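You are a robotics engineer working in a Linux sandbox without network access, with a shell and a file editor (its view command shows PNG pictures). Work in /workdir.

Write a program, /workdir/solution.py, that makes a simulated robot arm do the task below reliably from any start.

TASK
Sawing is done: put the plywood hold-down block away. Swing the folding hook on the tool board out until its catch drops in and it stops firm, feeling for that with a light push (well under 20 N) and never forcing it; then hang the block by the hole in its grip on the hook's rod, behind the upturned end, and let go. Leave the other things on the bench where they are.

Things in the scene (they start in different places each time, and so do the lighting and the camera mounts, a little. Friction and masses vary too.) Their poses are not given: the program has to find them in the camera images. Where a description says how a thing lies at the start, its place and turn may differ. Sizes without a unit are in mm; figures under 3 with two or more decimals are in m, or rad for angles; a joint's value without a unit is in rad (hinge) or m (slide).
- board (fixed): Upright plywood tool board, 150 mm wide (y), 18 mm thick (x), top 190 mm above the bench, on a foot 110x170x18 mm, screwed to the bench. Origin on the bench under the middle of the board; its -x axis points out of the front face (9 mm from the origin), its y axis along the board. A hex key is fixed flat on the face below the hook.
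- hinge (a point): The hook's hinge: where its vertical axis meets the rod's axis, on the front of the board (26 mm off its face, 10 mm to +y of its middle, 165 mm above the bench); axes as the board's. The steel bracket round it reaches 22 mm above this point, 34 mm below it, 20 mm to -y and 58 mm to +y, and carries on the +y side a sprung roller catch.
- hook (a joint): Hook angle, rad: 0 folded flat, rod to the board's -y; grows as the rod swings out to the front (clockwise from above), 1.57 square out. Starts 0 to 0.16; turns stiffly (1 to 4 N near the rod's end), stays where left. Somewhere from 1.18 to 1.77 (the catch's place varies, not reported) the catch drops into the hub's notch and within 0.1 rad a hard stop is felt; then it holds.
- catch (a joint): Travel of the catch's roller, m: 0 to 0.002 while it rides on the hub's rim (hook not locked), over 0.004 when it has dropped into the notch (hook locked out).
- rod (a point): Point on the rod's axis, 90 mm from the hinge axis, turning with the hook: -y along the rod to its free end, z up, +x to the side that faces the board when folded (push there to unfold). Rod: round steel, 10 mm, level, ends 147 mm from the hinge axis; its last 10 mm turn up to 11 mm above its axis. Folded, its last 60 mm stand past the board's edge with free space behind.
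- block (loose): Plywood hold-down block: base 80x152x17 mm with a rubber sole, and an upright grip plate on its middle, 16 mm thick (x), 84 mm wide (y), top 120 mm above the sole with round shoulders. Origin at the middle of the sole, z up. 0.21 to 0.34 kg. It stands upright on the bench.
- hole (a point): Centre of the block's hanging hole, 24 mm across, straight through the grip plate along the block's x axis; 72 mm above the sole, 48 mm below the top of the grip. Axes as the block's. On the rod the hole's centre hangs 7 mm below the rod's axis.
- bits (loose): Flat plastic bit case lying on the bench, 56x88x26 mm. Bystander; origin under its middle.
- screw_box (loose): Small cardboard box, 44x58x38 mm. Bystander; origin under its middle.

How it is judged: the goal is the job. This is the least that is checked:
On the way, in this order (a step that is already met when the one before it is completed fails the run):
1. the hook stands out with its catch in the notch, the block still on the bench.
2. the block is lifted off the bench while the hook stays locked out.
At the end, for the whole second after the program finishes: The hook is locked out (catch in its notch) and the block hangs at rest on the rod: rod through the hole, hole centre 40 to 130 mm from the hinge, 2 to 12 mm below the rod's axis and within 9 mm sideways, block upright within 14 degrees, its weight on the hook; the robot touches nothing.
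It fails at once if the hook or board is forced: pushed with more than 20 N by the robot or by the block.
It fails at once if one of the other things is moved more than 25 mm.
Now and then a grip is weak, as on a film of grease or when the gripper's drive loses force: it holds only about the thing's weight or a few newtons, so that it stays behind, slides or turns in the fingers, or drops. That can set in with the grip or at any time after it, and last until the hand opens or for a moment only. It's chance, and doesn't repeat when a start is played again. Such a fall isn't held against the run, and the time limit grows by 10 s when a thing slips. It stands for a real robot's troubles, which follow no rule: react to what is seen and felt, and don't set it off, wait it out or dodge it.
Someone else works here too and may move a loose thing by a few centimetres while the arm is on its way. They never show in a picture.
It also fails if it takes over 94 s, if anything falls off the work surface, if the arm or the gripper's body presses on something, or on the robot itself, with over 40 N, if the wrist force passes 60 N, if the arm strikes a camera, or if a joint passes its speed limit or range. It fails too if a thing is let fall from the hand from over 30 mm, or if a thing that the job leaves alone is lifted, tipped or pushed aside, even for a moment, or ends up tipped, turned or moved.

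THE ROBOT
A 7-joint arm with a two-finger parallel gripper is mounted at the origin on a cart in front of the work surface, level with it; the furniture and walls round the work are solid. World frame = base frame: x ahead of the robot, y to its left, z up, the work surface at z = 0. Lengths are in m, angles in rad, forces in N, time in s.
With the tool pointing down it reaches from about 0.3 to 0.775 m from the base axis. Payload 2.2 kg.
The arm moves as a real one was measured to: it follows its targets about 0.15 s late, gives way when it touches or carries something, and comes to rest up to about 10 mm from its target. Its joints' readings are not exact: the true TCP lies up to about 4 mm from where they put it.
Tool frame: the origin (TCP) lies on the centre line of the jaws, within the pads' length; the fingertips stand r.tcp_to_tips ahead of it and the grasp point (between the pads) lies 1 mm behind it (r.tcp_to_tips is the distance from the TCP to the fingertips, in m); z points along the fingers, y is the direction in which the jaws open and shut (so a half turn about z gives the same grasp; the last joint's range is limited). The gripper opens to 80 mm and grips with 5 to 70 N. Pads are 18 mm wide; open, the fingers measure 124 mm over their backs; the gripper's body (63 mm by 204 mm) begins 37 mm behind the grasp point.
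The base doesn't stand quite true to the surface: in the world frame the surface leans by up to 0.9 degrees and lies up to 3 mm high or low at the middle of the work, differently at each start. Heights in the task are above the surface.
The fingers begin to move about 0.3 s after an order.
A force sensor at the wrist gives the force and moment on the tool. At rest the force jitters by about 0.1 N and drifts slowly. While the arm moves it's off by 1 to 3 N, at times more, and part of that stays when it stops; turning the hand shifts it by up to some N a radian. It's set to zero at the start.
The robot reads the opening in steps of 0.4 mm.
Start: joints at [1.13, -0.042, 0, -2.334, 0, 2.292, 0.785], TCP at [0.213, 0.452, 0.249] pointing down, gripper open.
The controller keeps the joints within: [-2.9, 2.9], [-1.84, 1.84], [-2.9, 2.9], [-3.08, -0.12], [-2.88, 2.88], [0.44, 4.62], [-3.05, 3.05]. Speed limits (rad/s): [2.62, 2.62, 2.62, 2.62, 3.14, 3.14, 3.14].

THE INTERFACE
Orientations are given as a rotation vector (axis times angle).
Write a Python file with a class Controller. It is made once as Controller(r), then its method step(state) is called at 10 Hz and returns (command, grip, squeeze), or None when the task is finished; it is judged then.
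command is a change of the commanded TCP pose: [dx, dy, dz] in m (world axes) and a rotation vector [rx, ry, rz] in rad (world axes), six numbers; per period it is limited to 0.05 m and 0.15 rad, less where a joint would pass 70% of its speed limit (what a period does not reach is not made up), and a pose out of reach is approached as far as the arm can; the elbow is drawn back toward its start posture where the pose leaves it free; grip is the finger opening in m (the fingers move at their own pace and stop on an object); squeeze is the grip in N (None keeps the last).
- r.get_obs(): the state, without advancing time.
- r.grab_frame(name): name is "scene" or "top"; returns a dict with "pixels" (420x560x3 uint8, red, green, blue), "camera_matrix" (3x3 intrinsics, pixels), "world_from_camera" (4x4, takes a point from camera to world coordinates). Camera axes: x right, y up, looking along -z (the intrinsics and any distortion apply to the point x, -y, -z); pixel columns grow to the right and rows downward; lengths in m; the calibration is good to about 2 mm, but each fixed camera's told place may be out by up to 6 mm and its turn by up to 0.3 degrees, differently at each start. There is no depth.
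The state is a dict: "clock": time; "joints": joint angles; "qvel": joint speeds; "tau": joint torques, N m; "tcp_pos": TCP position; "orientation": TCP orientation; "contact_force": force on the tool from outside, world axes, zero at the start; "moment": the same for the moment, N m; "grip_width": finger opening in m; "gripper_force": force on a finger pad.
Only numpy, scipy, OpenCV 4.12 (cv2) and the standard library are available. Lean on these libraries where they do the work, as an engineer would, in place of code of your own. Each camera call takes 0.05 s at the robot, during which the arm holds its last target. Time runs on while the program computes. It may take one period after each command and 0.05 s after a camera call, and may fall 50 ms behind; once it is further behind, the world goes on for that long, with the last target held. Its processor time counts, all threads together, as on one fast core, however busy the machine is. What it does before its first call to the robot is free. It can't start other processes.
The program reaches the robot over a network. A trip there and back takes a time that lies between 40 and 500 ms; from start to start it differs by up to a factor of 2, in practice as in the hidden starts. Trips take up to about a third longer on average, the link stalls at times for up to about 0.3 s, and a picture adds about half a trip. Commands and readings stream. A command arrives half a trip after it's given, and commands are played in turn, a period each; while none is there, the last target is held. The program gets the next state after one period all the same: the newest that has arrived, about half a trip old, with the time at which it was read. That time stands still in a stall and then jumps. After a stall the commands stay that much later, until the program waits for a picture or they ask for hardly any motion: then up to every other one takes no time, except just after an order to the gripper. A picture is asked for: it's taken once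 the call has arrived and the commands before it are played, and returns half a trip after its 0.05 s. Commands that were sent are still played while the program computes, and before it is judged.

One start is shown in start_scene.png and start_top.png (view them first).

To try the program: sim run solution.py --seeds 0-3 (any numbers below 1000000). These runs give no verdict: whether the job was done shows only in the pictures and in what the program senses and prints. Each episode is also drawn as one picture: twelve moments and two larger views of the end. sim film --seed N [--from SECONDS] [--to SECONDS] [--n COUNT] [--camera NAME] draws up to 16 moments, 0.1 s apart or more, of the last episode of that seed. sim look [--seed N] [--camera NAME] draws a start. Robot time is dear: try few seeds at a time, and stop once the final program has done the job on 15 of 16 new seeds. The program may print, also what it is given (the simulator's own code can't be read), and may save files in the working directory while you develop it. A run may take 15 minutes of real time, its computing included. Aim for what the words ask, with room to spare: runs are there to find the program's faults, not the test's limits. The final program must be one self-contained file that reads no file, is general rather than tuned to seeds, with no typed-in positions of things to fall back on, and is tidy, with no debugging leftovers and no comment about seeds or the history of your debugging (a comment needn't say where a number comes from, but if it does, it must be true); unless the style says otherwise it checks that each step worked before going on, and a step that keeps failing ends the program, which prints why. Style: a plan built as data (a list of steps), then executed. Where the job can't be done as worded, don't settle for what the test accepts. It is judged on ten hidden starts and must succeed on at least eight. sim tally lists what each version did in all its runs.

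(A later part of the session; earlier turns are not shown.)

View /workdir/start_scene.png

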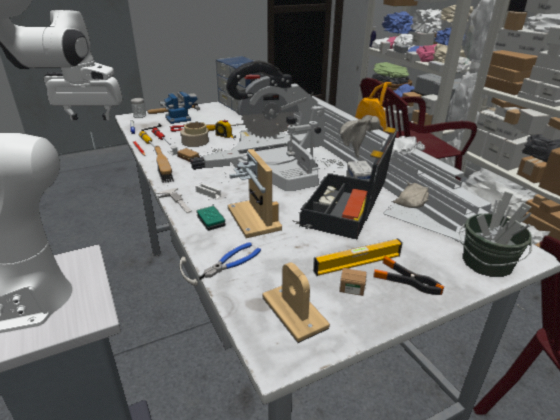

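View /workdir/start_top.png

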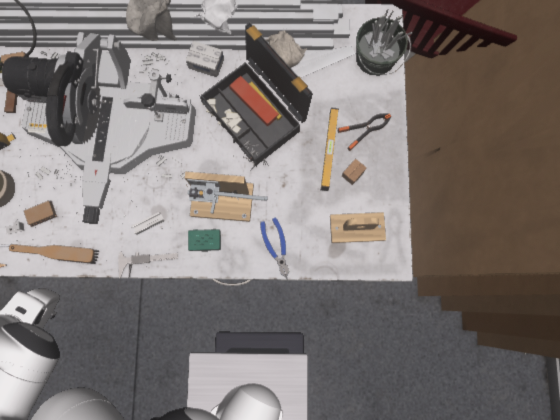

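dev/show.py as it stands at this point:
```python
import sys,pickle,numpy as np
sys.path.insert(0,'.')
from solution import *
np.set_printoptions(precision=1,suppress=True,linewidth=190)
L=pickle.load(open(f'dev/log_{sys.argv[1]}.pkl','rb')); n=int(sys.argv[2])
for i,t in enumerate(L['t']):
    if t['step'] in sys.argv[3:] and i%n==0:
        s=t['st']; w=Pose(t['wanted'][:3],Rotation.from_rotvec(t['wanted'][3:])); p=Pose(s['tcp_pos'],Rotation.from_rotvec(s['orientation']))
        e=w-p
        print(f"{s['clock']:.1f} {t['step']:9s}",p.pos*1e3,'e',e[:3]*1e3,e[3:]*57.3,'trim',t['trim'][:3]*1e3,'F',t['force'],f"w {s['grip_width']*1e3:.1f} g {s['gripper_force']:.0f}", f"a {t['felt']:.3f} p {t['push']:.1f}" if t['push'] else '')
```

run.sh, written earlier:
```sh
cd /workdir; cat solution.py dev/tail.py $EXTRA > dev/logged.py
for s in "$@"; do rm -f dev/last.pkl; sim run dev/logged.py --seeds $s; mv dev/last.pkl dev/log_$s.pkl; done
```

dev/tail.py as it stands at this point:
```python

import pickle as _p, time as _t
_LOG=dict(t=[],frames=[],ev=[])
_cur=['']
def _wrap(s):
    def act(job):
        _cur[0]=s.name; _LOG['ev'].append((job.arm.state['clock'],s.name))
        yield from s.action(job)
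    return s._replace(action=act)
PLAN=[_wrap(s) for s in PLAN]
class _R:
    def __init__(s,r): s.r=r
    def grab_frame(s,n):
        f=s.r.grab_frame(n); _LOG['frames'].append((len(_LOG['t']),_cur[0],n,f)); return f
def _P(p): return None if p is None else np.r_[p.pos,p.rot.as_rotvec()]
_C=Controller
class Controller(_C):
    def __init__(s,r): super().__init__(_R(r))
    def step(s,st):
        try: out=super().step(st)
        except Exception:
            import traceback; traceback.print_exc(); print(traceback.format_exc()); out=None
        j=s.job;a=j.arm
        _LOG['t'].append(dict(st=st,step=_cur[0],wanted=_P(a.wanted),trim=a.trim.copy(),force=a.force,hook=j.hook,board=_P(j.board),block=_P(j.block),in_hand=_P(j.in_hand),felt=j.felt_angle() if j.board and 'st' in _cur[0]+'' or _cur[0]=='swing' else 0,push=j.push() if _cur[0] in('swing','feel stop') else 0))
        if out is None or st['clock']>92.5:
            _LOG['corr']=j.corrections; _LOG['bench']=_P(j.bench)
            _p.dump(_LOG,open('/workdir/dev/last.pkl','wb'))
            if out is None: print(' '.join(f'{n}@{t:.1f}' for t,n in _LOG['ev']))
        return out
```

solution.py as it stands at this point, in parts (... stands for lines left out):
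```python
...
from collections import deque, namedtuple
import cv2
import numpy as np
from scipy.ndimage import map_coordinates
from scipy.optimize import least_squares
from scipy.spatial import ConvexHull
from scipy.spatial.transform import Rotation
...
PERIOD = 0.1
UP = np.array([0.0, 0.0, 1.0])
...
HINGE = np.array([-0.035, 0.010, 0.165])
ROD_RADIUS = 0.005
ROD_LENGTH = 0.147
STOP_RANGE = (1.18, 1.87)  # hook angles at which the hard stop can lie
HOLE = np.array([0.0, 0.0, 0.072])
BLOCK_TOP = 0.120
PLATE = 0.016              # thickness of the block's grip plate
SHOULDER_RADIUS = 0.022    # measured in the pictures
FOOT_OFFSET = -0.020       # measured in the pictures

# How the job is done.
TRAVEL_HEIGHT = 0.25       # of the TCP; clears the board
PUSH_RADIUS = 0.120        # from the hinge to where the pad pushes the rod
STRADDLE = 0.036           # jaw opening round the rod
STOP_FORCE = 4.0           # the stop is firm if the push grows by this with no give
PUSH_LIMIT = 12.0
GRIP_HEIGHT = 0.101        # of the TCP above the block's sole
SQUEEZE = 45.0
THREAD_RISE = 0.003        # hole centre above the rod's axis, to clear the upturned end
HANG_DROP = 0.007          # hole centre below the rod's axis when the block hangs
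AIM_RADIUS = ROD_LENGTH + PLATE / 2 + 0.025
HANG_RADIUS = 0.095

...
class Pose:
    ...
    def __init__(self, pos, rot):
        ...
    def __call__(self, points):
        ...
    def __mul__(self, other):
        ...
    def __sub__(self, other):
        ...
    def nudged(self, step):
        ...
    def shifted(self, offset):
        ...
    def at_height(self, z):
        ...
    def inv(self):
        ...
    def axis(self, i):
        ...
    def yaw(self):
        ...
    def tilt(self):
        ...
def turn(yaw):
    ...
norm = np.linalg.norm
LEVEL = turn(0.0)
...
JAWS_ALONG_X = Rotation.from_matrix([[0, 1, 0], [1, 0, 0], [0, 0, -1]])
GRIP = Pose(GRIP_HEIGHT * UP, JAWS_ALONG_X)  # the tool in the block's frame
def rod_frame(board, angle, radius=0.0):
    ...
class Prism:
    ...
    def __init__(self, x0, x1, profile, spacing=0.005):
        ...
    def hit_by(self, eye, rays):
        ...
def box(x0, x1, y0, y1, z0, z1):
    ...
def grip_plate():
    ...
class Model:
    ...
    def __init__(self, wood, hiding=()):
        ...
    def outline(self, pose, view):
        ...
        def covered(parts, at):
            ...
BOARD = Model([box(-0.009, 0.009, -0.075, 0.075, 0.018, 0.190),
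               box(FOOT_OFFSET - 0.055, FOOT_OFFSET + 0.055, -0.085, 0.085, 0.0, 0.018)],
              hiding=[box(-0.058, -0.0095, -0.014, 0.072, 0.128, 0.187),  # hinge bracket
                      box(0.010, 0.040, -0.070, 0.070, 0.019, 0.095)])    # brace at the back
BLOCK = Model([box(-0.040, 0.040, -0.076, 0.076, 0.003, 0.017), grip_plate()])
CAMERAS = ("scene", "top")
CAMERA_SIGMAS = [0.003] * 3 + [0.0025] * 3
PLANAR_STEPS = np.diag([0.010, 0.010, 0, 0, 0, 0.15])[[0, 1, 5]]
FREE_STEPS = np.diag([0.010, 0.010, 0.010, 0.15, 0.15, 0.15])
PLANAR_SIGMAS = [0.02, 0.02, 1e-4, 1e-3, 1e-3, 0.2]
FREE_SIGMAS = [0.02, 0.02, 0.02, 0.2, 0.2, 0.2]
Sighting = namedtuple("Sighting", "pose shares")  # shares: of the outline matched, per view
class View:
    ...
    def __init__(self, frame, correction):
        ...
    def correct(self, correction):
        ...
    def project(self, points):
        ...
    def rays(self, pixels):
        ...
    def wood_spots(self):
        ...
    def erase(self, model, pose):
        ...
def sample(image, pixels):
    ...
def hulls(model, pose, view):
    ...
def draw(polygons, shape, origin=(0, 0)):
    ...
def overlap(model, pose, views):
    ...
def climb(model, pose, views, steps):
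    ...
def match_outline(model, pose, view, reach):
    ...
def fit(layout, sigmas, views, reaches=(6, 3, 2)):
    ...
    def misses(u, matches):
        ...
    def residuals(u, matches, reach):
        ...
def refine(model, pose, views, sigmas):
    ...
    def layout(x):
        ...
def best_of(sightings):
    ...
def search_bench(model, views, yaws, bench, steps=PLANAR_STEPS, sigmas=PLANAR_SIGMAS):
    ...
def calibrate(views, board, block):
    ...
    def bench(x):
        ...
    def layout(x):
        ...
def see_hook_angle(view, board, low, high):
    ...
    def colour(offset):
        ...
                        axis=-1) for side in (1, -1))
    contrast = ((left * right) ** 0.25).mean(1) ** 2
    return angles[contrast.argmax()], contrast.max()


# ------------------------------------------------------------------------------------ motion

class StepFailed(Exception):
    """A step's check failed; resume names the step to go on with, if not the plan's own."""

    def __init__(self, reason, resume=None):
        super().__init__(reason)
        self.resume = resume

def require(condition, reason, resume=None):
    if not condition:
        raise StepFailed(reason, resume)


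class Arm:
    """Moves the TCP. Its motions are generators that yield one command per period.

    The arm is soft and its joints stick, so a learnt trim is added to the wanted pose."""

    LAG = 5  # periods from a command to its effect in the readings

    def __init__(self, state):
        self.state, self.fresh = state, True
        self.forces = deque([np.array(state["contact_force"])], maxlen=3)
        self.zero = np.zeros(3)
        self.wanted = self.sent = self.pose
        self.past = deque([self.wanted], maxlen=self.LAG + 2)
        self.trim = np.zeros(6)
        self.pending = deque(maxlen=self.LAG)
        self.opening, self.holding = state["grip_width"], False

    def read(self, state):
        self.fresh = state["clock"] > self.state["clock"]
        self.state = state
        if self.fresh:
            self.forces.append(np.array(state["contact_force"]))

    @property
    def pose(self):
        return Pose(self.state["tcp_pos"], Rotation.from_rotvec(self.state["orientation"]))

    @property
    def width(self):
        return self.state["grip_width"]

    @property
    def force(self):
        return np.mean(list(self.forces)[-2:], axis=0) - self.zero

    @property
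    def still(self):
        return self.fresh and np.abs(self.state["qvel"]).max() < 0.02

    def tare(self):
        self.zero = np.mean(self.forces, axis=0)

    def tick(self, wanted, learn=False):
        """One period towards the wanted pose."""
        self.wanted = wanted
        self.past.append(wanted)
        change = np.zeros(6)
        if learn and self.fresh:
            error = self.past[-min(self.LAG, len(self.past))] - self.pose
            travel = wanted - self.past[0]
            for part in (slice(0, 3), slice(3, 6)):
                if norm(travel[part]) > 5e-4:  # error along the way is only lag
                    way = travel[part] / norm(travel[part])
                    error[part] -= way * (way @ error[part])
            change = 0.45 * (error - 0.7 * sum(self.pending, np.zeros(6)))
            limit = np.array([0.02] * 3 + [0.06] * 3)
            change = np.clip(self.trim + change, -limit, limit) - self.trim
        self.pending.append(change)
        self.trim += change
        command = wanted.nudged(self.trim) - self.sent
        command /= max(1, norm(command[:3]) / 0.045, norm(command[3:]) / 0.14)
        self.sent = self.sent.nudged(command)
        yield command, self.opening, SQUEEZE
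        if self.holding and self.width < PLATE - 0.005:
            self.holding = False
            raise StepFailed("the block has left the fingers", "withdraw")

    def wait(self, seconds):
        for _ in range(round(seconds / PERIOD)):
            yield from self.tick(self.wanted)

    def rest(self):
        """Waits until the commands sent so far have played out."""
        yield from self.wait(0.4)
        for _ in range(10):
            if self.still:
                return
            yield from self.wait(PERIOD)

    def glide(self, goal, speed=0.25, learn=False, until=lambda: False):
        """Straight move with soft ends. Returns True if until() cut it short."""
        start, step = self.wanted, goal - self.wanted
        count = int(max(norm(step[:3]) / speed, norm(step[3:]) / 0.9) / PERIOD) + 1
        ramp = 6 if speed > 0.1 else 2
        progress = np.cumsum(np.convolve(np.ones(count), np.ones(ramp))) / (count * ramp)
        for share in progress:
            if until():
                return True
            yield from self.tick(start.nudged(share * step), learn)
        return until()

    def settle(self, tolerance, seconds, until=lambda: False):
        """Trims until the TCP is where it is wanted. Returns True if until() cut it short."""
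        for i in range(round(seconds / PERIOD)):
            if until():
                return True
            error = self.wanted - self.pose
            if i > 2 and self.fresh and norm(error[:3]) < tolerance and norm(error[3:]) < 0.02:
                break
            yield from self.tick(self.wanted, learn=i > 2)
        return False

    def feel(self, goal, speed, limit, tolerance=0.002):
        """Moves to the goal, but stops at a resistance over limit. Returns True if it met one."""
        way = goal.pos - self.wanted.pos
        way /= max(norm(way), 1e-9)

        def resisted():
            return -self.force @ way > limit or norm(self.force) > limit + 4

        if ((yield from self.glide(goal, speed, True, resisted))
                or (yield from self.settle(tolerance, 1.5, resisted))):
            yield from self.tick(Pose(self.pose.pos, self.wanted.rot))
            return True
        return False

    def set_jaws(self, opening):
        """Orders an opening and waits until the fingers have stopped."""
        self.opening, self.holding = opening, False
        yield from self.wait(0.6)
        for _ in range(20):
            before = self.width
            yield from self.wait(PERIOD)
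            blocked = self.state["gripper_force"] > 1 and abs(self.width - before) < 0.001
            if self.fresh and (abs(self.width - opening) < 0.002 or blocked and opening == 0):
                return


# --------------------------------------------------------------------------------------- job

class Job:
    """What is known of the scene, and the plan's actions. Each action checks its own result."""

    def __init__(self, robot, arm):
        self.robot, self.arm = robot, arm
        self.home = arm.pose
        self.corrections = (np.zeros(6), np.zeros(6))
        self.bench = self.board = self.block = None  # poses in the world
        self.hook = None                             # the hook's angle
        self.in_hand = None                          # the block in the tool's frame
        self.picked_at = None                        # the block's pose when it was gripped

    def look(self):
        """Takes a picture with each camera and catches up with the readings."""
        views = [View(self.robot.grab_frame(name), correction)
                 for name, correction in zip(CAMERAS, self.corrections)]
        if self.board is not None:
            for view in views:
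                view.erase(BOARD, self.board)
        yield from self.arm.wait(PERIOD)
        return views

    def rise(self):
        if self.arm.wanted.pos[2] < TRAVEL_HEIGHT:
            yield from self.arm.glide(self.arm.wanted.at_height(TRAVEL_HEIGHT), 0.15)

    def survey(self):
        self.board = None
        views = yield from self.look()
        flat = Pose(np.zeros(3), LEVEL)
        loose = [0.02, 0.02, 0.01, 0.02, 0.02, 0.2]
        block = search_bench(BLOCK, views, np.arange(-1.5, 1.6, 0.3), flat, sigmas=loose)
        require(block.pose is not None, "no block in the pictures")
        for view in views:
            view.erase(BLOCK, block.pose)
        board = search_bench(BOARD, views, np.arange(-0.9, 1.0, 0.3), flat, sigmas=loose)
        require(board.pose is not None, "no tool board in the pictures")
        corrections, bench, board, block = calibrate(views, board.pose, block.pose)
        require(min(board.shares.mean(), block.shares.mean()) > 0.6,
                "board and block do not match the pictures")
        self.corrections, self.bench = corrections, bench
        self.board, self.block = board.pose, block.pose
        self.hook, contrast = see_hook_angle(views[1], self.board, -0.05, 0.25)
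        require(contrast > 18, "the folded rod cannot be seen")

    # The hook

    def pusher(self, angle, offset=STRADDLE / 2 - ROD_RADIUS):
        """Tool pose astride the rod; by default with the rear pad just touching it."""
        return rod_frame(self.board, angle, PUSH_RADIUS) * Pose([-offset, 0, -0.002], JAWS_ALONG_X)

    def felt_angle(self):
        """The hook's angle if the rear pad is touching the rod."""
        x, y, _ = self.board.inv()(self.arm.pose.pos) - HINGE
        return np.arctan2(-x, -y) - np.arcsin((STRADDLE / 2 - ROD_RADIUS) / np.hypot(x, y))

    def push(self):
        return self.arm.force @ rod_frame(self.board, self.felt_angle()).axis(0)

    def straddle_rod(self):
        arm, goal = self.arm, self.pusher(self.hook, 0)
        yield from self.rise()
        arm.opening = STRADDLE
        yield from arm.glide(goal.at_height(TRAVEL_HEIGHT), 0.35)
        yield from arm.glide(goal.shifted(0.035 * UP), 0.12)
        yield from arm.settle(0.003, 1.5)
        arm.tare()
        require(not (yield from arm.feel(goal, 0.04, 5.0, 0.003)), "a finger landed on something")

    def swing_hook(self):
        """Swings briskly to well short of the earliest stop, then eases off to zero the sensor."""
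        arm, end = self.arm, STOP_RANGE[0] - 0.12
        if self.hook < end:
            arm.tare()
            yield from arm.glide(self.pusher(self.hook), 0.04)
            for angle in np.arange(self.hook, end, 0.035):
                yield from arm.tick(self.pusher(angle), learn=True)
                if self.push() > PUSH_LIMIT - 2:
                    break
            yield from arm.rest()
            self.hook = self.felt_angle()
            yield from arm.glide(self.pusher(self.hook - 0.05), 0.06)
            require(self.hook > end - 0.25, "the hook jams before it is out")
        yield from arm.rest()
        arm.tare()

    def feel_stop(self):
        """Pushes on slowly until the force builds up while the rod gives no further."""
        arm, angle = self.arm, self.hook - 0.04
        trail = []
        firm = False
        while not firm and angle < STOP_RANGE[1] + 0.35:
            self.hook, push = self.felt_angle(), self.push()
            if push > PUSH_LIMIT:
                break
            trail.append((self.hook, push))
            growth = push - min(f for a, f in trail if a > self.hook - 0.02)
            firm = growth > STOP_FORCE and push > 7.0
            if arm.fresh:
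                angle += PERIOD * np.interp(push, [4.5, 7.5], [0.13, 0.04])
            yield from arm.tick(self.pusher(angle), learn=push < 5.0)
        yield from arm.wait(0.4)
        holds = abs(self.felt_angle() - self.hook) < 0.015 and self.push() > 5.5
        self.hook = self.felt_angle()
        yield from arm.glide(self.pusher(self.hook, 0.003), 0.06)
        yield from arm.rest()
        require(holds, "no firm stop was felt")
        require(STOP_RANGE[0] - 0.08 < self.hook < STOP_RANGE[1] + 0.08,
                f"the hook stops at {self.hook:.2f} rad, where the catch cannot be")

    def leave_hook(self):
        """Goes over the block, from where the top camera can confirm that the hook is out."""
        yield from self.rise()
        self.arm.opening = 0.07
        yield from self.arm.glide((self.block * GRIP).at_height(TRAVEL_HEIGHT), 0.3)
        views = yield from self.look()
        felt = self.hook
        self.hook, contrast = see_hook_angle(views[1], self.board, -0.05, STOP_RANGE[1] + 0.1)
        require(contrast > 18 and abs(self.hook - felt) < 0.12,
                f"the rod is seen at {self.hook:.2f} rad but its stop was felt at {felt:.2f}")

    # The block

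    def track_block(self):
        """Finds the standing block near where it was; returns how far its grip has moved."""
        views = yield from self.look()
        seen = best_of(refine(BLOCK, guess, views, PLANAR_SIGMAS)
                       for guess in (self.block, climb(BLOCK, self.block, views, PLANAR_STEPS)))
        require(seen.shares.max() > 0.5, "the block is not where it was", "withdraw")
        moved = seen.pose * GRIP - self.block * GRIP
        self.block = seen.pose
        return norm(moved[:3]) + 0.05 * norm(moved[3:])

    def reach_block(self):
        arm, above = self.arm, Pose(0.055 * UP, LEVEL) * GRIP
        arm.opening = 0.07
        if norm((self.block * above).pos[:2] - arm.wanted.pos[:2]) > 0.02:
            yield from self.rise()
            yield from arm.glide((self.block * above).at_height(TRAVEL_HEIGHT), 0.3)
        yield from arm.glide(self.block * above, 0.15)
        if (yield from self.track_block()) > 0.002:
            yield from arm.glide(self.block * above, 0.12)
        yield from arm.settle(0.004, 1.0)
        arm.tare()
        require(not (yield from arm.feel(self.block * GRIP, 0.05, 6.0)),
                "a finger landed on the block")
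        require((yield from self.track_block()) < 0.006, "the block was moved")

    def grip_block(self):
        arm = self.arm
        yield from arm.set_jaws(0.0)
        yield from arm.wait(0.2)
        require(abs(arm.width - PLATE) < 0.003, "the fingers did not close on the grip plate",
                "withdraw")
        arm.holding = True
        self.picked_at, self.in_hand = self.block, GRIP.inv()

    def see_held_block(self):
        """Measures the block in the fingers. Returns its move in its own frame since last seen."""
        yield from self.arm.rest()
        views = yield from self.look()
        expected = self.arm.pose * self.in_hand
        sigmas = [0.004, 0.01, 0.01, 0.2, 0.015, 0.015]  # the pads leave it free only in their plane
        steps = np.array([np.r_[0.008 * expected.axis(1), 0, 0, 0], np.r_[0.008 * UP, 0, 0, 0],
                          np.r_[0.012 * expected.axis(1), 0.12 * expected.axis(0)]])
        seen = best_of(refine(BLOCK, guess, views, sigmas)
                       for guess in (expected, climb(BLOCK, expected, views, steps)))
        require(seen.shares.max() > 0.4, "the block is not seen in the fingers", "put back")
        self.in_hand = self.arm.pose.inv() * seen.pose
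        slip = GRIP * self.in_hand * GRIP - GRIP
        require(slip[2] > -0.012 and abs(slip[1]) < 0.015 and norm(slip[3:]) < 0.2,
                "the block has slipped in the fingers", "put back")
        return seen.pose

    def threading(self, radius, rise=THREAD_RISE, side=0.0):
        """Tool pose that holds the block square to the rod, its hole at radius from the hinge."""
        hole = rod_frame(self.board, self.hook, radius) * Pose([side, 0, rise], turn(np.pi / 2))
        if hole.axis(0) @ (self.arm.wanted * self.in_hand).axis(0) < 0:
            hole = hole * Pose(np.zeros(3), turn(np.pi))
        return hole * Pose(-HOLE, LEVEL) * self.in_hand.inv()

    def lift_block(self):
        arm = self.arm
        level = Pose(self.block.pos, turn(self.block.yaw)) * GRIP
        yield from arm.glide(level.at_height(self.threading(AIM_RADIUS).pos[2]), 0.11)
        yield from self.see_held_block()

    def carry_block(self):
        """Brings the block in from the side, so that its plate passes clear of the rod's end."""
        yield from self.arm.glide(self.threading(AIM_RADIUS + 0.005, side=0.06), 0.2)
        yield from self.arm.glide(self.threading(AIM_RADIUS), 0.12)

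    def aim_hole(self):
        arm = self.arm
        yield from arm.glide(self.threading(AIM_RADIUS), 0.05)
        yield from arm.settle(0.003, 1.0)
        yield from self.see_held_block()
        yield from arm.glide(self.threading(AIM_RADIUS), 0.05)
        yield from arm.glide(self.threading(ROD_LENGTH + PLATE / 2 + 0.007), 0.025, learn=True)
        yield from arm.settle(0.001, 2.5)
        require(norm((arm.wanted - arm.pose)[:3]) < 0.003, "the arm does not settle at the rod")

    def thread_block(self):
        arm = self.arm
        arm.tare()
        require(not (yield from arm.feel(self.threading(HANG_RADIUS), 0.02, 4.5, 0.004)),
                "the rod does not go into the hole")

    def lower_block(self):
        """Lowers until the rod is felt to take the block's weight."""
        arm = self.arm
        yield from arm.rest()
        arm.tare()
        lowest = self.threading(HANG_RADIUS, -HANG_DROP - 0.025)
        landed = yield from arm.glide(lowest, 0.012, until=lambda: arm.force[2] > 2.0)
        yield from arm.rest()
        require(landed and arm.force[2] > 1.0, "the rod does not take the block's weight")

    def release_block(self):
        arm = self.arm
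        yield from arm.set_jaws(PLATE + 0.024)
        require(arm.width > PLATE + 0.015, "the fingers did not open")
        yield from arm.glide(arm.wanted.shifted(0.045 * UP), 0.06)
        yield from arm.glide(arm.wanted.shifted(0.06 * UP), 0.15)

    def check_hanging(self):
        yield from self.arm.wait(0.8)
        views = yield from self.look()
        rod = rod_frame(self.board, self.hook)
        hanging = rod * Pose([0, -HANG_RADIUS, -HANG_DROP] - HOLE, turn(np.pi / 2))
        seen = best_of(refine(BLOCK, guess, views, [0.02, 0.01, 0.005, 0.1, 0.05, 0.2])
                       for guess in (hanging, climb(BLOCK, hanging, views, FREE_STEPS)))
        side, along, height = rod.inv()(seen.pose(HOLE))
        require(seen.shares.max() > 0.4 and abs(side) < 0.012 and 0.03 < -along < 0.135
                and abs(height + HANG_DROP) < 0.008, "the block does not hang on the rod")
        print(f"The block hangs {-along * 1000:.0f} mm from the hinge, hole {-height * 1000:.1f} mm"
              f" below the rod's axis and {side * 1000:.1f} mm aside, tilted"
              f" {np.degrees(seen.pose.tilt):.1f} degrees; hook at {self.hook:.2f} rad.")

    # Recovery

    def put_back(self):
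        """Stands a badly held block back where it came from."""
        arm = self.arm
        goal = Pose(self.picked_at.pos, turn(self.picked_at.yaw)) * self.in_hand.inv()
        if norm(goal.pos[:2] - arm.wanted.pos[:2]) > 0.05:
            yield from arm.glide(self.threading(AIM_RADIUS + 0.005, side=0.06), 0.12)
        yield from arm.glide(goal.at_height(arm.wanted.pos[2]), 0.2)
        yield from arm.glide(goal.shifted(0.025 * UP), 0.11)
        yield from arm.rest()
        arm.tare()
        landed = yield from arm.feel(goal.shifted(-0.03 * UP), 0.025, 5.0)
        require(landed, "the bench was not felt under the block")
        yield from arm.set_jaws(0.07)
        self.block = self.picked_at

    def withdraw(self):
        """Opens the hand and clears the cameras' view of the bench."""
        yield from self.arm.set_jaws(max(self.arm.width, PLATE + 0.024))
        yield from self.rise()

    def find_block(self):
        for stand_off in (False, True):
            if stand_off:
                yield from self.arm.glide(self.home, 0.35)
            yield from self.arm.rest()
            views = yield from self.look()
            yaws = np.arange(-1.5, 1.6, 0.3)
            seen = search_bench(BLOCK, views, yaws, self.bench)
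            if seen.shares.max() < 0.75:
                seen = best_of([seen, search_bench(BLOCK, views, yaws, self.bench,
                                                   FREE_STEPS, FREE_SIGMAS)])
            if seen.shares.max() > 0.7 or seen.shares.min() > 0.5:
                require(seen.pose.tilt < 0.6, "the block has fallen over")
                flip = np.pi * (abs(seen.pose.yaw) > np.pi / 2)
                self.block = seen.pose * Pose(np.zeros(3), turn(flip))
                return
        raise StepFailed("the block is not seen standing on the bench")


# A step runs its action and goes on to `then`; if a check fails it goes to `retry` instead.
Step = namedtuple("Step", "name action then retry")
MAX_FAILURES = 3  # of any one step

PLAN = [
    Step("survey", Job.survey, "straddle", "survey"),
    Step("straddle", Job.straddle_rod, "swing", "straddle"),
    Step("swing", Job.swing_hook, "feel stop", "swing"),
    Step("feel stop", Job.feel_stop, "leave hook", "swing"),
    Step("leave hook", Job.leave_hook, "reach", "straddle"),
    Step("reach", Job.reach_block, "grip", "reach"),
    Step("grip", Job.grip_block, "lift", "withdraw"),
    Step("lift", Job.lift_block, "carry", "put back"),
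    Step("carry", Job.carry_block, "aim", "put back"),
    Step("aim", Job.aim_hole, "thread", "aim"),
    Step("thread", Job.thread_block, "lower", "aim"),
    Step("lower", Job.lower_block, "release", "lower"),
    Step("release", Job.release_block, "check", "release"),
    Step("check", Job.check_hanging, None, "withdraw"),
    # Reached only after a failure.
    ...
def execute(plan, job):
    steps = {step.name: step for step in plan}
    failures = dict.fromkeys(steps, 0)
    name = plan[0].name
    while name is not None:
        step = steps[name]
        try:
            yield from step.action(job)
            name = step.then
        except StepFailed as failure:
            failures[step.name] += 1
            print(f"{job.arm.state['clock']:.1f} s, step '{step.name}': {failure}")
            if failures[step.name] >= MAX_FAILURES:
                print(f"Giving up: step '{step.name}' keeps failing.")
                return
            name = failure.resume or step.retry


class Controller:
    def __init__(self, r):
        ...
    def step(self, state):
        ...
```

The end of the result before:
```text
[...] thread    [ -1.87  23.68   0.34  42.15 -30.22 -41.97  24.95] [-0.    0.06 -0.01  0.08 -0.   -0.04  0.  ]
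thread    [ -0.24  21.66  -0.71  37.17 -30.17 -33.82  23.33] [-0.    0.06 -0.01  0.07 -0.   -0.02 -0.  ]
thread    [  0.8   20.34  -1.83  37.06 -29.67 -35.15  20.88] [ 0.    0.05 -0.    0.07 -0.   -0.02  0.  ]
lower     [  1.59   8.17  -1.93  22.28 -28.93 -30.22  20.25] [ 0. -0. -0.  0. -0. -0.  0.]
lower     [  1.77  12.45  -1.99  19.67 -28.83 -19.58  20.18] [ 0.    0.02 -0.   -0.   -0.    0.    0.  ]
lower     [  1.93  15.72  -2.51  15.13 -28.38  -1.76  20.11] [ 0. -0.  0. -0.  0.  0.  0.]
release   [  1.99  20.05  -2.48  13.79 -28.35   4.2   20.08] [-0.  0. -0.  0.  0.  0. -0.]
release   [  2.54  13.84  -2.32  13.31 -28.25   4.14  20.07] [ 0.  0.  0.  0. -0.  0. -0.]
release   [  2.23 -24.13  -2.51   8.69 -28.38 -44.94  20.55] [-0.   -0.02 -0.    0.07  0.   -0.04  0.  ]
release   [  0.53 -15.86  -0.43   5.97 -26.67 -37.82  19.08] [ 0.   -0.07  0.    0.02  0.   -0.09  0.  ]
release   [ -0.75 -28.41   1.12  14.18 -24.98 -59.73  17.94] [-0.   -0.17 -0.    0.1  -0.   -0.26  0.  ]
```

```bash
cd /workdir; python3 - <<'E'
s=open('solution.py').read()
def rep(a,b):
    global s
    assert s.count(a)==1,(s.count(a),a)
    s=s.replace(a,b)
rep("""STOP_FORCE = 4.0           # the stop is firm if the push grows by this with no give
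PUSH_LIMIT = 12.0
""","""STOP_FORCE = 3.5           # the stop is firm if the push grows by this with no give
PUSH_LIMIT = 10.0
PUSH_LEAD = 0.014          # most the target may lead the hand; the arm gives about 1 mm per N
""")
rep("""    def set_jaws(self""","""    def lower(self, goal, speed):
        \"\"\"Lowers what is held towards the goal. Returns True once something takes its weight.\"\"\"
        yield from self.rest()
        self.tare()
        while (yield from self.glide(goal, speed, until=lambda: self.force[2] > 1.8)):
            yield from self.rest()
            if self.force[2] > 1.5:
                return True
        return False

    def reverse_upward(self):
        \"\"\"Takes up the joints' stiction, which else swings the hand outward as it starts to rise.\"\"\"
        outward = self.wanted.pos * [1, 1, 0] / norm(self.wanted.pos[:2])
        self.trim[:3] += 0.005 * UP - 0.008 * outward

    def set_jaws(self""")
rep("if self.arm.wanted.pos[2] < TRAVEL_HEIGHT:","if self.arm.wanted.pos[2] < TRAVEL_HEIGHT - 0.005:")
rep("if self.push() > PUSH_LIMIT - 2:","if self.push() > PUSH_LIMIT:")
rep("""            firm = growth > STOP_FORCE and push > 7.0
            if arm.fresh:
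                angle += PERIOD * np.interp(push, [4.5, 7.5], [0.13, 0.04])
            yield from arm.tick(self.pusher(angle), learn=push < 5.0)
        yield from arm.wait(0.4)
        holds = abs(self.felt_angle() - self.hook) < 0.015 and self.push() > 5.5
""","""            firm = growth > STOP_FORCE and push > 6.5
            lead = (arm.pose.pos - arm.sent.pos) @ rod_frame(self.board, self.hook).axis(0)
            if arm.fresh and not firm:
                speed = np.interp(push, [4.0, 6.5], [0.12, 0.04]) if lead < PUSH_LEAD else 0.01
                angle += PERIOD * speed
            yield from arm.tick(self.pusher(angle), learn=push < 5.0)
        yield from arm.wait(0.4)
        holds = abs(self.felt_angle() - self.hook) < 0.015 and self.push() > 5.5
""")
rep("""        yield from arm.glide(level.at_height(self.threading(AIM_RADIUS).pos[2]), 0.11)
""","""        arm.reverse_upward()
        yield from arm.glide(level.at_height(self.threading(AIM_RADIUS).pos[2]), 0.11)
""")
rep("""        arm.tare()
        require(not (yield from arm.feel(self.threading(HANG_RADIUS), 0.02, 4.5, 0.004)),
                "the rod does not go into the hole")
""","""        arm.tare()
        yield from arm.feel(self.threading(HANG_RADIUS), 0.02, 4.0, 0.004)
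        require(self.hole_radius() < ROD_LENGTH - 0.010 - PLATE / 2 - 0.004,
                "the rod does not go into the hole")
""")
rep("""    def lift_block(self""","""    def hole_radius(self):
        \"\"\"How far out along the rod the held block's hole is.\"\"\"
        return -rod_frame(self.board, self.hook).inv()((self.arm.pose * self.in_hand)(HOLE))[1]

    def lift_block(self""")
rep("""        yield from arm.glide(self.threading(AIM_RADIUS), 0.05)
        yield from arm.settle(0.003, 1.0)
""","""        if self.hole_radius() < AIM_RADIUS - 0.015:
            require(not (yield from arm.feel(self.threading(AIM_RADIUS), 0.025, 6.0, 0.004)),
                    "the block is caught on the rod's end", "thread")
        yield from arm.settle(0.003, 1.0)
""")
rep("""        \"\"\"Lowers until the rod is felt to take the block's weight.\"\"\"
        arm = self.arm
        yield from arm.rest()
        arm.tare()
        lowest = self.threading(HANG_RADIUS, -HANG_DROP - 0.025)
        landed = yield from arm.glide(lowest, 0.012, until=lambda: arm.force[2] > 2.0)
        yield from arm.rest()
        require(landed and arm.force[2] > 1.0, "the rod does not take the block's weight")
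""","""        lowest = self.arm.wanted.shifted(-(THREAD_RISE + HANG_DROP + 0.015) * UP)
        require((yield from self.arm.lower(lowest, 0.009)),
                "the rod does not take the block's weight")
""")
rep("""        yield from arm.glide(arm.wanted.shifted(0.045 * UP), 0.06)
        yield from arm.glide(arm.wanted.shifted(0.06 * UP), 0.15)

    def check_hanging(self):
        yield from self.arm.wait(0.8)
        views = yield from self.look()
        rod =""","""        arm.reverse_upward()
        yield from arm.glide(arm.wanted.shifted(0.09 * UP), 0.07)
        yield from arm.wait(0.8)

    def seen_hanging(self, views):
        \"\"\"Whether the pictures show the block on the rod; if so, says how it hangs.\"\"\"
        rod =""")
rep("""        require(seen.shares.max() > 0.4 and abs(side) < 0.012 and 0.03 < -along < 0.135
                and abs(height + HANG_DROP) < 0.008, "the block does not hang on the rod")
""","""        if not (seen.shares.max() > 0.5 and abs(side) < 0.009 and 0.04 < -along < 0.13
                and abs(height + HANG_DROP) < 0.006 and seen.pose.tilt < 0.24):
            return False
""")
rep("""hook at {self.hook:.2f} rad.")
""","""hook at {self.hook:.2f} rad.")
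        return True

    def check_hanging(self):
        require(self.seen_hanging((yield from self.look())), "the block does not hang on the rod")
""")
rep("""        yield from arm.glide(goal.shifted(0.025 * UP), 0.11)
        yield from arm.rest()
        arm.tare()
        landed = yield from arm.feel(goal.shifted(-0.03 * UP), 0.025, 5.0)
        require(landed, "the bench was not felt under the block")
""","""        yield from arm.glide(goal.shifted(0.02 * UP), 0.08, learn=True)
        require((yield from arm.lower(goal.shifted(-0.025 * UP), 0.02)),
                "the bench was not felt under the block")
""")
rep("""            yaws = np.arange(-1.5, 1.6, 0.3)
""","""            if self.seen_hanging(views):
                return DONE
            yaws = np.arange(-1.5, 1.6, 0.3)
""")
rep("""turn(flip))
                return
""","""turn(flip))
                return None
""")
rep("""Step("check", Job.check_hanging, None, "withdraw")""","""Step("check", Job.check_hanging, DONE, "find block")""")
rep("""    while name is not None:""","""    while name != DONE:""")
rep("""            yield from step.action(job)
            name = step.then
""","""            name = (yield from step.action(job)) or step.then
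""")
rep("""class StepFailed(""","""DONE = "done"  # in place of a step's name: the job is finished


class StepFailed(""")
rep("""# A step runs its action and goes on to `then`; if a check fails it goes to `retry` instead.
""","""# A step runs its action and goes on to `then`, unless the action names another step.
# If one of its checks fails it goes to `retry` instead.
""")
open('solution.py','w').write(s)
E
sed -i 's/        yield from s.action(job)/        return (yield from s.action(job))/' dev/tail.py
cat > dev/stat.py <<'E'
import sys,pickle,numpy as np
sys.path.insert(0,'.')
from solution import *
np.set_printoptions(precision=1,suppress=True,linewidth=190)
P=lambda v: Pose(v[:3],Rotation.from_rotvec(v[3:]))
for k in sys.argv[1:]:
    L=pickle.load(open(f'dev/log_{k}.pkl','rb'))['t']
    S=lambda n:[t for t in L if t['step']==n]
    pos=lambda ts:np.array([t['st']['tcp_pos'] for t in ts])*1e3
    try:
        l=pos(S('lift')); dev=l[(l[:,2]-l[0,2]<42)]-l[0]; dev=norm(dev[:,:2],axis=1).max()
        r=pos(S('release')); dr=r[(r[:,2]-r[0,2]<30)]-r[0]; dr=norm(dr[:,:2],axis=1).max()
        lo=pos(S('lower'))
        th=np.array([t['force'] for t in S('thread')[1:]])
        fs=S('feel stop'); p=np.array([t['push'] for t in fs])
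        print(k,f"swing {max(t['push'] for t in S('swing')):.1f} slide {np.median(p):.1f} stop {p.max():.1f} felt {fs[-2]['hook']:.3f} seen {L[-1]['hook']:.3f} liftdev {dev:.1f} reldev {dr:.1f} drop {lo[5,2]-lo[-1,2]:.1f} Fz {S('lower')[-1]['force'][2]:.1f} thr",abs(th).max(0),'slip',(GRIP*P(L[-1]['in_hand'])*GRIP-GRIP)*[1e3,1e3,1e3,57,57,57])
    except Exception as e: print(k,repr(e))
E
mv dev/stat.py dev/stats.py
bash dev/run.sh 1 2 3 4 | grep -v '^1 run'; python3 dev/stats.py 0 1 2 3 4
```

```text
seed 1: ran (49.91 s, 0.21 s of it while the program computed)
  peaks (forces smoothed over 0.04 s; joint_speed as a share of its limit): {'wrist_N': 12.19, 'joint_speed': 0.45}
  printed:
    The block hangs 96 mm from the hinge, hole 5.0 mm below the rod's axis and -0.4 mm aside, tilted 0.8 degrees; hook at 1.54 rad.
    survey@0.0 straddle@0.5 swing@5.9 feel stop@10.8 leave hook@18.7 reach@22.0 grip@27.1 lift@28.4 carry@30.8 aim@33.7 thread@38.8 lower@42.5 release@44.9 check@47.9
seed 1 drawn, picture: /workdir/pics/film_12_1.png
seed 2: ran (51.62 s, 0.23 s of it while the program computed)
  peaks (forces smoothed over 0.04 s; joint_speed as a share of its limit): {'wrist_N': 10.75, 'joint_speed': 0.39}; upsets: ['block was moved 19 mm at 23.5 s']
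  printed:
    The block hangs 94 mm from the hinge, hole 6.1 mm below the rod's axis and -1.6 mm aside, tilted 0.8 degrees; hook at 1.37 rad.
    survey@0.0 straddle@0.6 swing@6.1 feel stop@11.2 leave hook@18.1 reach@22.6 grip@27.8 lift@29.1 carry@31.6 aim@35.3 thread@40.5 lower@44.3 release@46.6 check@49.6
seed 2 drawn, picture: /workdir/pics/film_13_2.png
seed 3: ran (50.93 s, 0.17 s of it while the program computed)
  peaks (forces smoothed over 0.04 s; joint_speed as a share of its limit): {'wrist_N': 11.1, 'joint_speed': 0.38}; upsets: ['block was moved 25 mm at 3.9 s']
  printed:
    The block hangs 96 mm from the hinge, hole 7.3 mm below the rod's axis and -1.0 mm aside, tilted 0.8 degrees; hook at 1.46 rad.
    survey@0.0 straddle@0.4 swing@5.8 feel stop@10.5 leave hook@18.1 reach@22.4 grip@28.5 lift@29.8 carry@32.1 aim@35.2 thread@39.9 lower@43.8 release@46.2 check@49.1
seed 3 drawn, picture: /workdir/pics/film_14_3.png
seed 4: ran (53.0 s, 0.25 s of it while the program computed)
  peaks (forces smoothed over 0.04 s; joint_speed as a share of its limit): {'wrist_N': 10.52, 'joint_speed': 0.42}
  printed:
    The block hangs 93 mm from the hinge, hole 5.6 mm below the rod's axis and -1.5 mm aside, tilted 0.9 degrees; hook at 1.56 rad.
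    survey@0.0 straddle@0.6 swing@6.2 feel stop@11.2 leave hook@19.8 reach@24.3 grip@29.4 lift@30.8 carry@33.2 aim@37.1 thread@41.8 lower@45.6 release@47.9 check@50.8
seed 4 drawn, picture: /workdir/pics/film_15_4.png
0 swing 5.0 slide 2.6 stop 11.6 felt 1.282 seen 1.298 liftdev 10.5 reldev 8.8 drop 7.1 Fz 4.5 thr [0.5 0.5 0.5] slip [ 3.2  1.6  1.1 -0.3  0.8 -0.8]
1 swing 3.1 slide 2.4 stop 10.1 felt 1.503 seen 1.538 liftdev 4.0 reldev 1.3 drop 7.4 Fz 4.3 thr [0.5 0.8 0.8] slip [ 1.5 -1.3  1.4 -0.6  0.7 -0.3]
2 swing 3.8 slide 2.2 stop 10.5 felt 1.346 seen 1.366 liftdev 5.7 reldev 1.8 drop 8.1 Fz 3.5 thr [0.4 0.6 0.7] slip [ 0.6  2.6 -1.4 -0.4  0.4 -0.7]
3 swing 3.2 slide 2.0 stop 10.9 felt 1.460 seen 1.458 liftdev 5.6 reldev 1.9 drop 8.7 Fz 3.8 thr [0.7 0.8 0.5] slip [-0.6  0.2 -3.  -1.2  0.6 -0.8]
4 swing 3.2 slide 2.2 stop 10.0 felt 1.541 seen 1.558 liftdev 6.1 reldev 0.8 drop 5.9 Fz 4.0 thr [0.7 1.  0.6] slip [-3.2  1.1 -0.1 -1.   0.7  0.2]
```

```bash
cd /workdir; python3 dev/show.py 4 1 grip lift | tail -32| head -24;  python3 dev/show.py 4 2 'feel stop' | tail -14; python3 dev/show.py 4 2 lower; python3 dev/ov.py 2
```

View /workdir/dev/c.png

```text
29.5 grip      [ 538.1 -340.5  102.4] e [-0.3  0.  -1.1] [ 0.1  0.2 -0. ] trim [ 5.2 -6.3 -1.9] F [-0.1  0.   0.1] w 69.9 g 0 
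29.6 grip      [ 538.1 -340.5  102.4] e [-0.3  0.  -1.1] [ 0.1  0.2 -0. ] trim [ 5.2 -6.3 -1.9] F [-0.1  0.1  0.2] w 69.9 g 0 
29.7 grip      [ 538.1 -340.5  102.4] e [-0.3  0.  -1.1] [ 0.1  0.2 -0. ] trim [ 5.2 -6.3 -1.9] F [-0.1  0.2  0.1] w 69.9 g 0 
29.8 grip      [ 538.1 -340.5  102.4] e [-0.3  0.  -1.1] [ 0.1  0.2 -0. ] trim [ 5.2 -6.3 -1.9] F [-0.1  0.2  0.1] w 69.9 g 0 
29.9 grip      [ 538.1 -340.5  102.3] e [-0.3  0.  -1.1] [ 0.1  0.2 -0. ] trim [ 5.2 -6.3 -1.9] F [-0.2  0.   0.1] w 67.3 g 0 
30.0 grip      [ 538.1 -340.5  102.3] e [-0.3  0.  -1. ] [ 0.1  0.2 -0. ] trim [ 5.2 -6.3 -1.9] F [-0.2  0.  -0. ] w 58.2 g 0 
30.1 grip      [ 538.1 -340.5  102.3] e [-0.3  0.1 -1. ] [ 0.1  0.2 -0. ] trim [ 5.2 -6.3 -1.9] F [-0.2  0.   0.1] w 47.6 g 0 
30.2 grip      [ 538.1 -340.5  102.3] e [-0.3  0.1 -1. ] [ 0.1  0.2 -0. ] trim [ 5.2 -6.3 -1.9] F [-0.2  0.  -0.1] w 42.7 g 0 
30.3 grip      [ 538.1 -340.5  102.3] e [-0.3  0.  -1. ] [ 0.1  0.2 -0. ] trim [ 5.2 -6.3 -1.9] F [-0.2  0.2 -0.1] w 27.6 g 0 
30.4 grip      [ 538.1 -340.5  102.3] e [-0.3  0.  -1. ] [ 0.1  0.2 -0. ] trim [ 5.2 -6.3 -1.9] F [-0.2  0.2 -0.1] w 20.0 g 0 
30.5 grip      [ 538.3 -340.5  102.3] e [-0.5  0.  -1. ] [ 0.2  0.2 -0.1] trim [ 5.2 -6.3 -1.9] F [-0.3  0.1  0.1] w 15.9 g 45 
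30.6 grip      [ 538.3 -340.5  102.3] e [-0.5 -0.  -1. ] [ 0.2  0.2 -0. ] trim [ 5.2 -6.3 -1.9] F [-0.2  0.3  0.3] w 15.9 g 45 
30.7 grip      [ 538.3 -340.5  102.3] e [-0.6 -0.  -1. ] [ 0.2  0.2 -0. ] trim [ 5.2 -6.3 -1.9] F [-0.1  0.4  0.3] w 15.9 g 45 
30.8 lift      [ 538.3 -340.5  102.3] e [-0.6 -0.   0.8] [ 0.2  0.2 -0. ] trim [-1.5 -2.   3.1] F [0.  0.3 0.3] w 15.9 g 45 
30.9 lift      [ 538.3 -340.5  102.3] e [-0.6 -0.   4.4] [ 0.2  0.2 -0. ] trim [-1.5 -2.   3.1] F [0.  0.4 0.5] w 15.9 g 45 
31.0 lift      [ 538.3 -340.5  102.3] e [-0.7 -0.   9.7] [ 0.2  0.1 -0. ] trim [-1.5 -2.   3.1] F [-0.1  0.5  0.4] w 15.9 g 45 
31.1 lift      [ 538.3 -340.5  102.3] e [-0.8 -0.  16.9] [ 0.2  0.1 -0. ] trim [-1.5 -2.   3.1] F [-0.1  0.4  0.5] w 15.9 g 45 
31.2 lift      [ 538.3 -340.5  102.3] e [-0.8  0.  25.8] [ 0.2  0.  -0. ] trim [-1.5 -2.   3.1] F [-0.2  0.4 -0.4] w 15.9 g 45 
31.3 lift      [ 538.3 -340.8  102.7] e [-1.   0.3 36.1] [ 0.2  0.  -0. ] trim [-1.5 -2.   3.1] F [-0.2  0.3 -2.1] w 15.9 g 45 
31.4 lift      [ 539.3 -341.7  106.4] e [-2.   1.2 43.2] [0.4 0.2 0. ] trim [-1.5 -2.   3.1] F [-0.2 -0.1 -3. ] w 15.9 g 45 
31.5 lift      [ 541.3 -343.   113.4] e [-4.2  2.4 46.9] [0.7 0.7 0. ] trim [-1.5 -2.   3.1] F [-0.3 -0.  -2.6] w 15.9 g 45 
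31.6 lift      [ 542.8 -343.8  121.8] e [-5.7  3.2 49.2] [0.9 1.1 0. ] trim [-1.5 -2.   3.1] F [-0.4  0.1 -2.4] w 15.9 g 45 
31.7 lift      [ 543.3 -344.   131.6] e [-6.3  3.4 48.3] [1.  1.2 0. ] trim [-1.5 -2.   3.1] F [-0.6  0.2 -2.3] w 15.9 g 45 
31.8 lift      [ 543.2 -344.   145.3] e [-6.4  3.4 41.8] [1.  1.3 0.1] trim [-1.5 -2.   3.1] F [-0.8  0.3 -1.9] w 15.9 g 45 
17.0 feel stop [458.  141.3 164.7] e [ 6.4 19.  -1.4] [ 0.1  0.  -4.8] trim [-2.1 -7.  -2.3] F [-0.6 -0.9  1.8] w 35.9 g 1 a 1.466 p 0.9
17.2 feel stop [459.  144.1 163.7] e [ 6.4 18.9 -0.5] [ 0.1 -0.  -4.8] trim [-2.3 -6.9 -2.1] F [-0.3 -0.6  1.5] w 35.9 g 1 a 1.490 p 0.7
17.4 feel stop [460.1 147.1 163. ] e [ 6.5 18.5  0.2] [ 0.1 -0.  -4.8] trim [-2.6 -6.8 -1.8] F [-0.6 -0.9  1.1] w 35.9 g 1 a 1.516 p 1.0
17.6 feel stop [460.8 149.8 162.9] e [ 6.9 18.6  0.4] [ 0.  -0.  -4.8] trim [-2.9 -6.7 -1.7] F [-0.3 -1.7  1. ] w 35.9 g 2 a 1.539 p 1.8
17.8 feel stop [461.2 149.9 162.9] e [ 7.5 20.7  0.3] [ 0.1 -0.2 -4.6] trim [-3.1 -6.6 -1.7] F [ 0.3 -5.3  0.8] w 35.9 g 3 a 1.540 p 5.2
17.9 feel stop [461.5 149.9 162.9] e [ 7.3 20.7  0.3] [ 0.1 -0.3 -3.4] trim [-3.1 -6.6 -1.7] F [-0.6 -7.2  1.2] w 35.9 g 4 a 1.541 p 7.2
18.1 feel stop [461.9 149.9 162.8] e [ 6.9 20.7  0.4] [ 0.2 -0.4 -2. ] trim [-3.1 -6.6 -1.7] F [-0.7 -9.4  1.6] w 36.3 g 5 a 1.541 p 9.4
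18.4 feel stop [462.1 149.8 162.8] e [ 6.7 20.8  0.4] [ 0.2 -0.5 -1.4] trim [-3.1 -6.6 -1.7] F [ -1.2 -10.    1.1] w 36.3 g 5 a 1.541 p 10.0
18.6 feel stop [462.1 149.8 162.8] e [ 4.4 13.2  0.4] [ 0.3 -0.5  1.3] trim [-3.1 -6.6 -1.7] F [-1.  -9.7  1.3] w 36.3 g 5 a 1.541 p 9.7
18.8 feel stop [462.1 149.8 162.8] e [1.3 3.  0.5] [ 0.3 -0.5  4.8] trim [-3.1 -6.6 -1.7] F [-1.2 -9.8  1.5] w 36.3 g 5 a 1.540 p 9.9
19.0 feel stop [462.  149.5 162.8] e [-1.7 -6.9  0.6] [ 0.4 -0.5  8. ] trim [-3.1 -6.6 -1.7] F [-1.4 -6.6  1.3] w 35.9 g 3 a 1.538 p 6.7
19.1 feel stop [461.4 148.4 162.1] e [-1.9 -8.3  1.3] [ 0.4 -0.6  6.2] trim [-3.1 -6.6 -1.7] F [-0.   0.1  0.7] w 35.9 g 0 a 1.528 p -0.1
19.4 feel stop [459.8 140.3 159. ] e [-0.3 -0.2  4.3] [ 0.5 -1.1  2.7] trim [-3.1 -6.6 -1.7] F [-0.3  0.9  0. ] w 35.9 g 0 a 1.459 p -0.9
19.6 feel stop [459.2 134.1 157.2] e [0.3 6.  6.1] [ 0.6 -1.4  0.6] trim [-3.1 -6.6 -1.7] F [ 0.1  0.1 -0.5] w 35.9 g 0 a 1.407 p -0.1
45.6 lower     [489.6 133.5 197. ] e [-2.3 -0.3  0.2] [ 0. -0. -0.] trim [ 6.2 -3.   1.4] F [ 0.3 -0.7  0.1] w 15.9 g 45 
45.8 lower     [490.1 133.6 196.6] e [-2.9 -0.3  0.6] [ 0.  -0.1 -0. ] trim [ 6.2 -3.   1.4] F [ 0.3 -0.7 -0. ] w 15.9 g 45 
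46.1 lower     [490.1 133.6 196.7] e [-2.9 -0.3  0.1] [ 0.  -0.1 -0. ] trim [ 6.2 -3.   1.4] F [-0. -0. -0.] w 15.9 g 45 
46.3 lower     [490.1 133.6 196.7] e [-2.9 -0.3 -1.7] [ 0.  -0.1 -0. ] trim [ 6.2 -3.   1.4] F [-0.2 -0.   0.2] w 15.9 g 45 
46.5 lower     [490.1 133.6 196.5] e [-2.8 -0.3 -3.4] [ 0.  -0.1 -0. ] trim [ 6.2 -3.   1.4] F [-0.   0.1 -0.1] w 15.9 g 45 
46.6 lower     [489.7 133.5 195.3] e [-2.5 -0.2 -3.9] [ 0.1 -0.2 -0. ] trim [ 6.2 -3.   1.4] F [-0.2  0.2  0. ] w 15.9 g 45 
46.9 lower     [489.2 133.3 193.2] e [-1.9 -0.  -3.6] [ 0.1 -0.5 -0. ] trim [ 6.2 -3.   1.4] F [0.  0.4 0.1] w 15.9 g 45 
47.0 lower     [488.8 133.2 191.6] e [-1.5  0.1 -3.8] [ 0.2 -0.6 -0. ] trim [ 6.2 -3.   1.4] F [ 0.1 -0.2 -0.2] w 15.9 g 45 
47.2 lower     [488.8 133.2 191.1] e [-1.6  0.1 -5.1] [ 0.2 -0.7 -0. ] trim [ 6.2 -3.   1.4] F [-0.4  0.6  1.3] w 15.9 g 45 
47.4 lower     [488.9 133.2 191. ] e [-1.7  0.  -5.8] [ 0.2 -0.7 -0. ] trim [ 6.2 -3.   1.4] F [-0.1  1.   2.1] w 15.9 g 45 
47.6 lower     [489.  133.3 190.8] e [-1.8  0.  -5.7] [ 0.2 -0.7 -0. ] trim [ 6.2 -3.   1.4] F [-0.4  1.8  3.4] w 15.9 g 45 
lift [ 1.8   2.27 -2.44 -0.7   0.21 -0.68]
aim [ 0.62  2.56 -1.42 -0.38  0.41 -0.69]
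```

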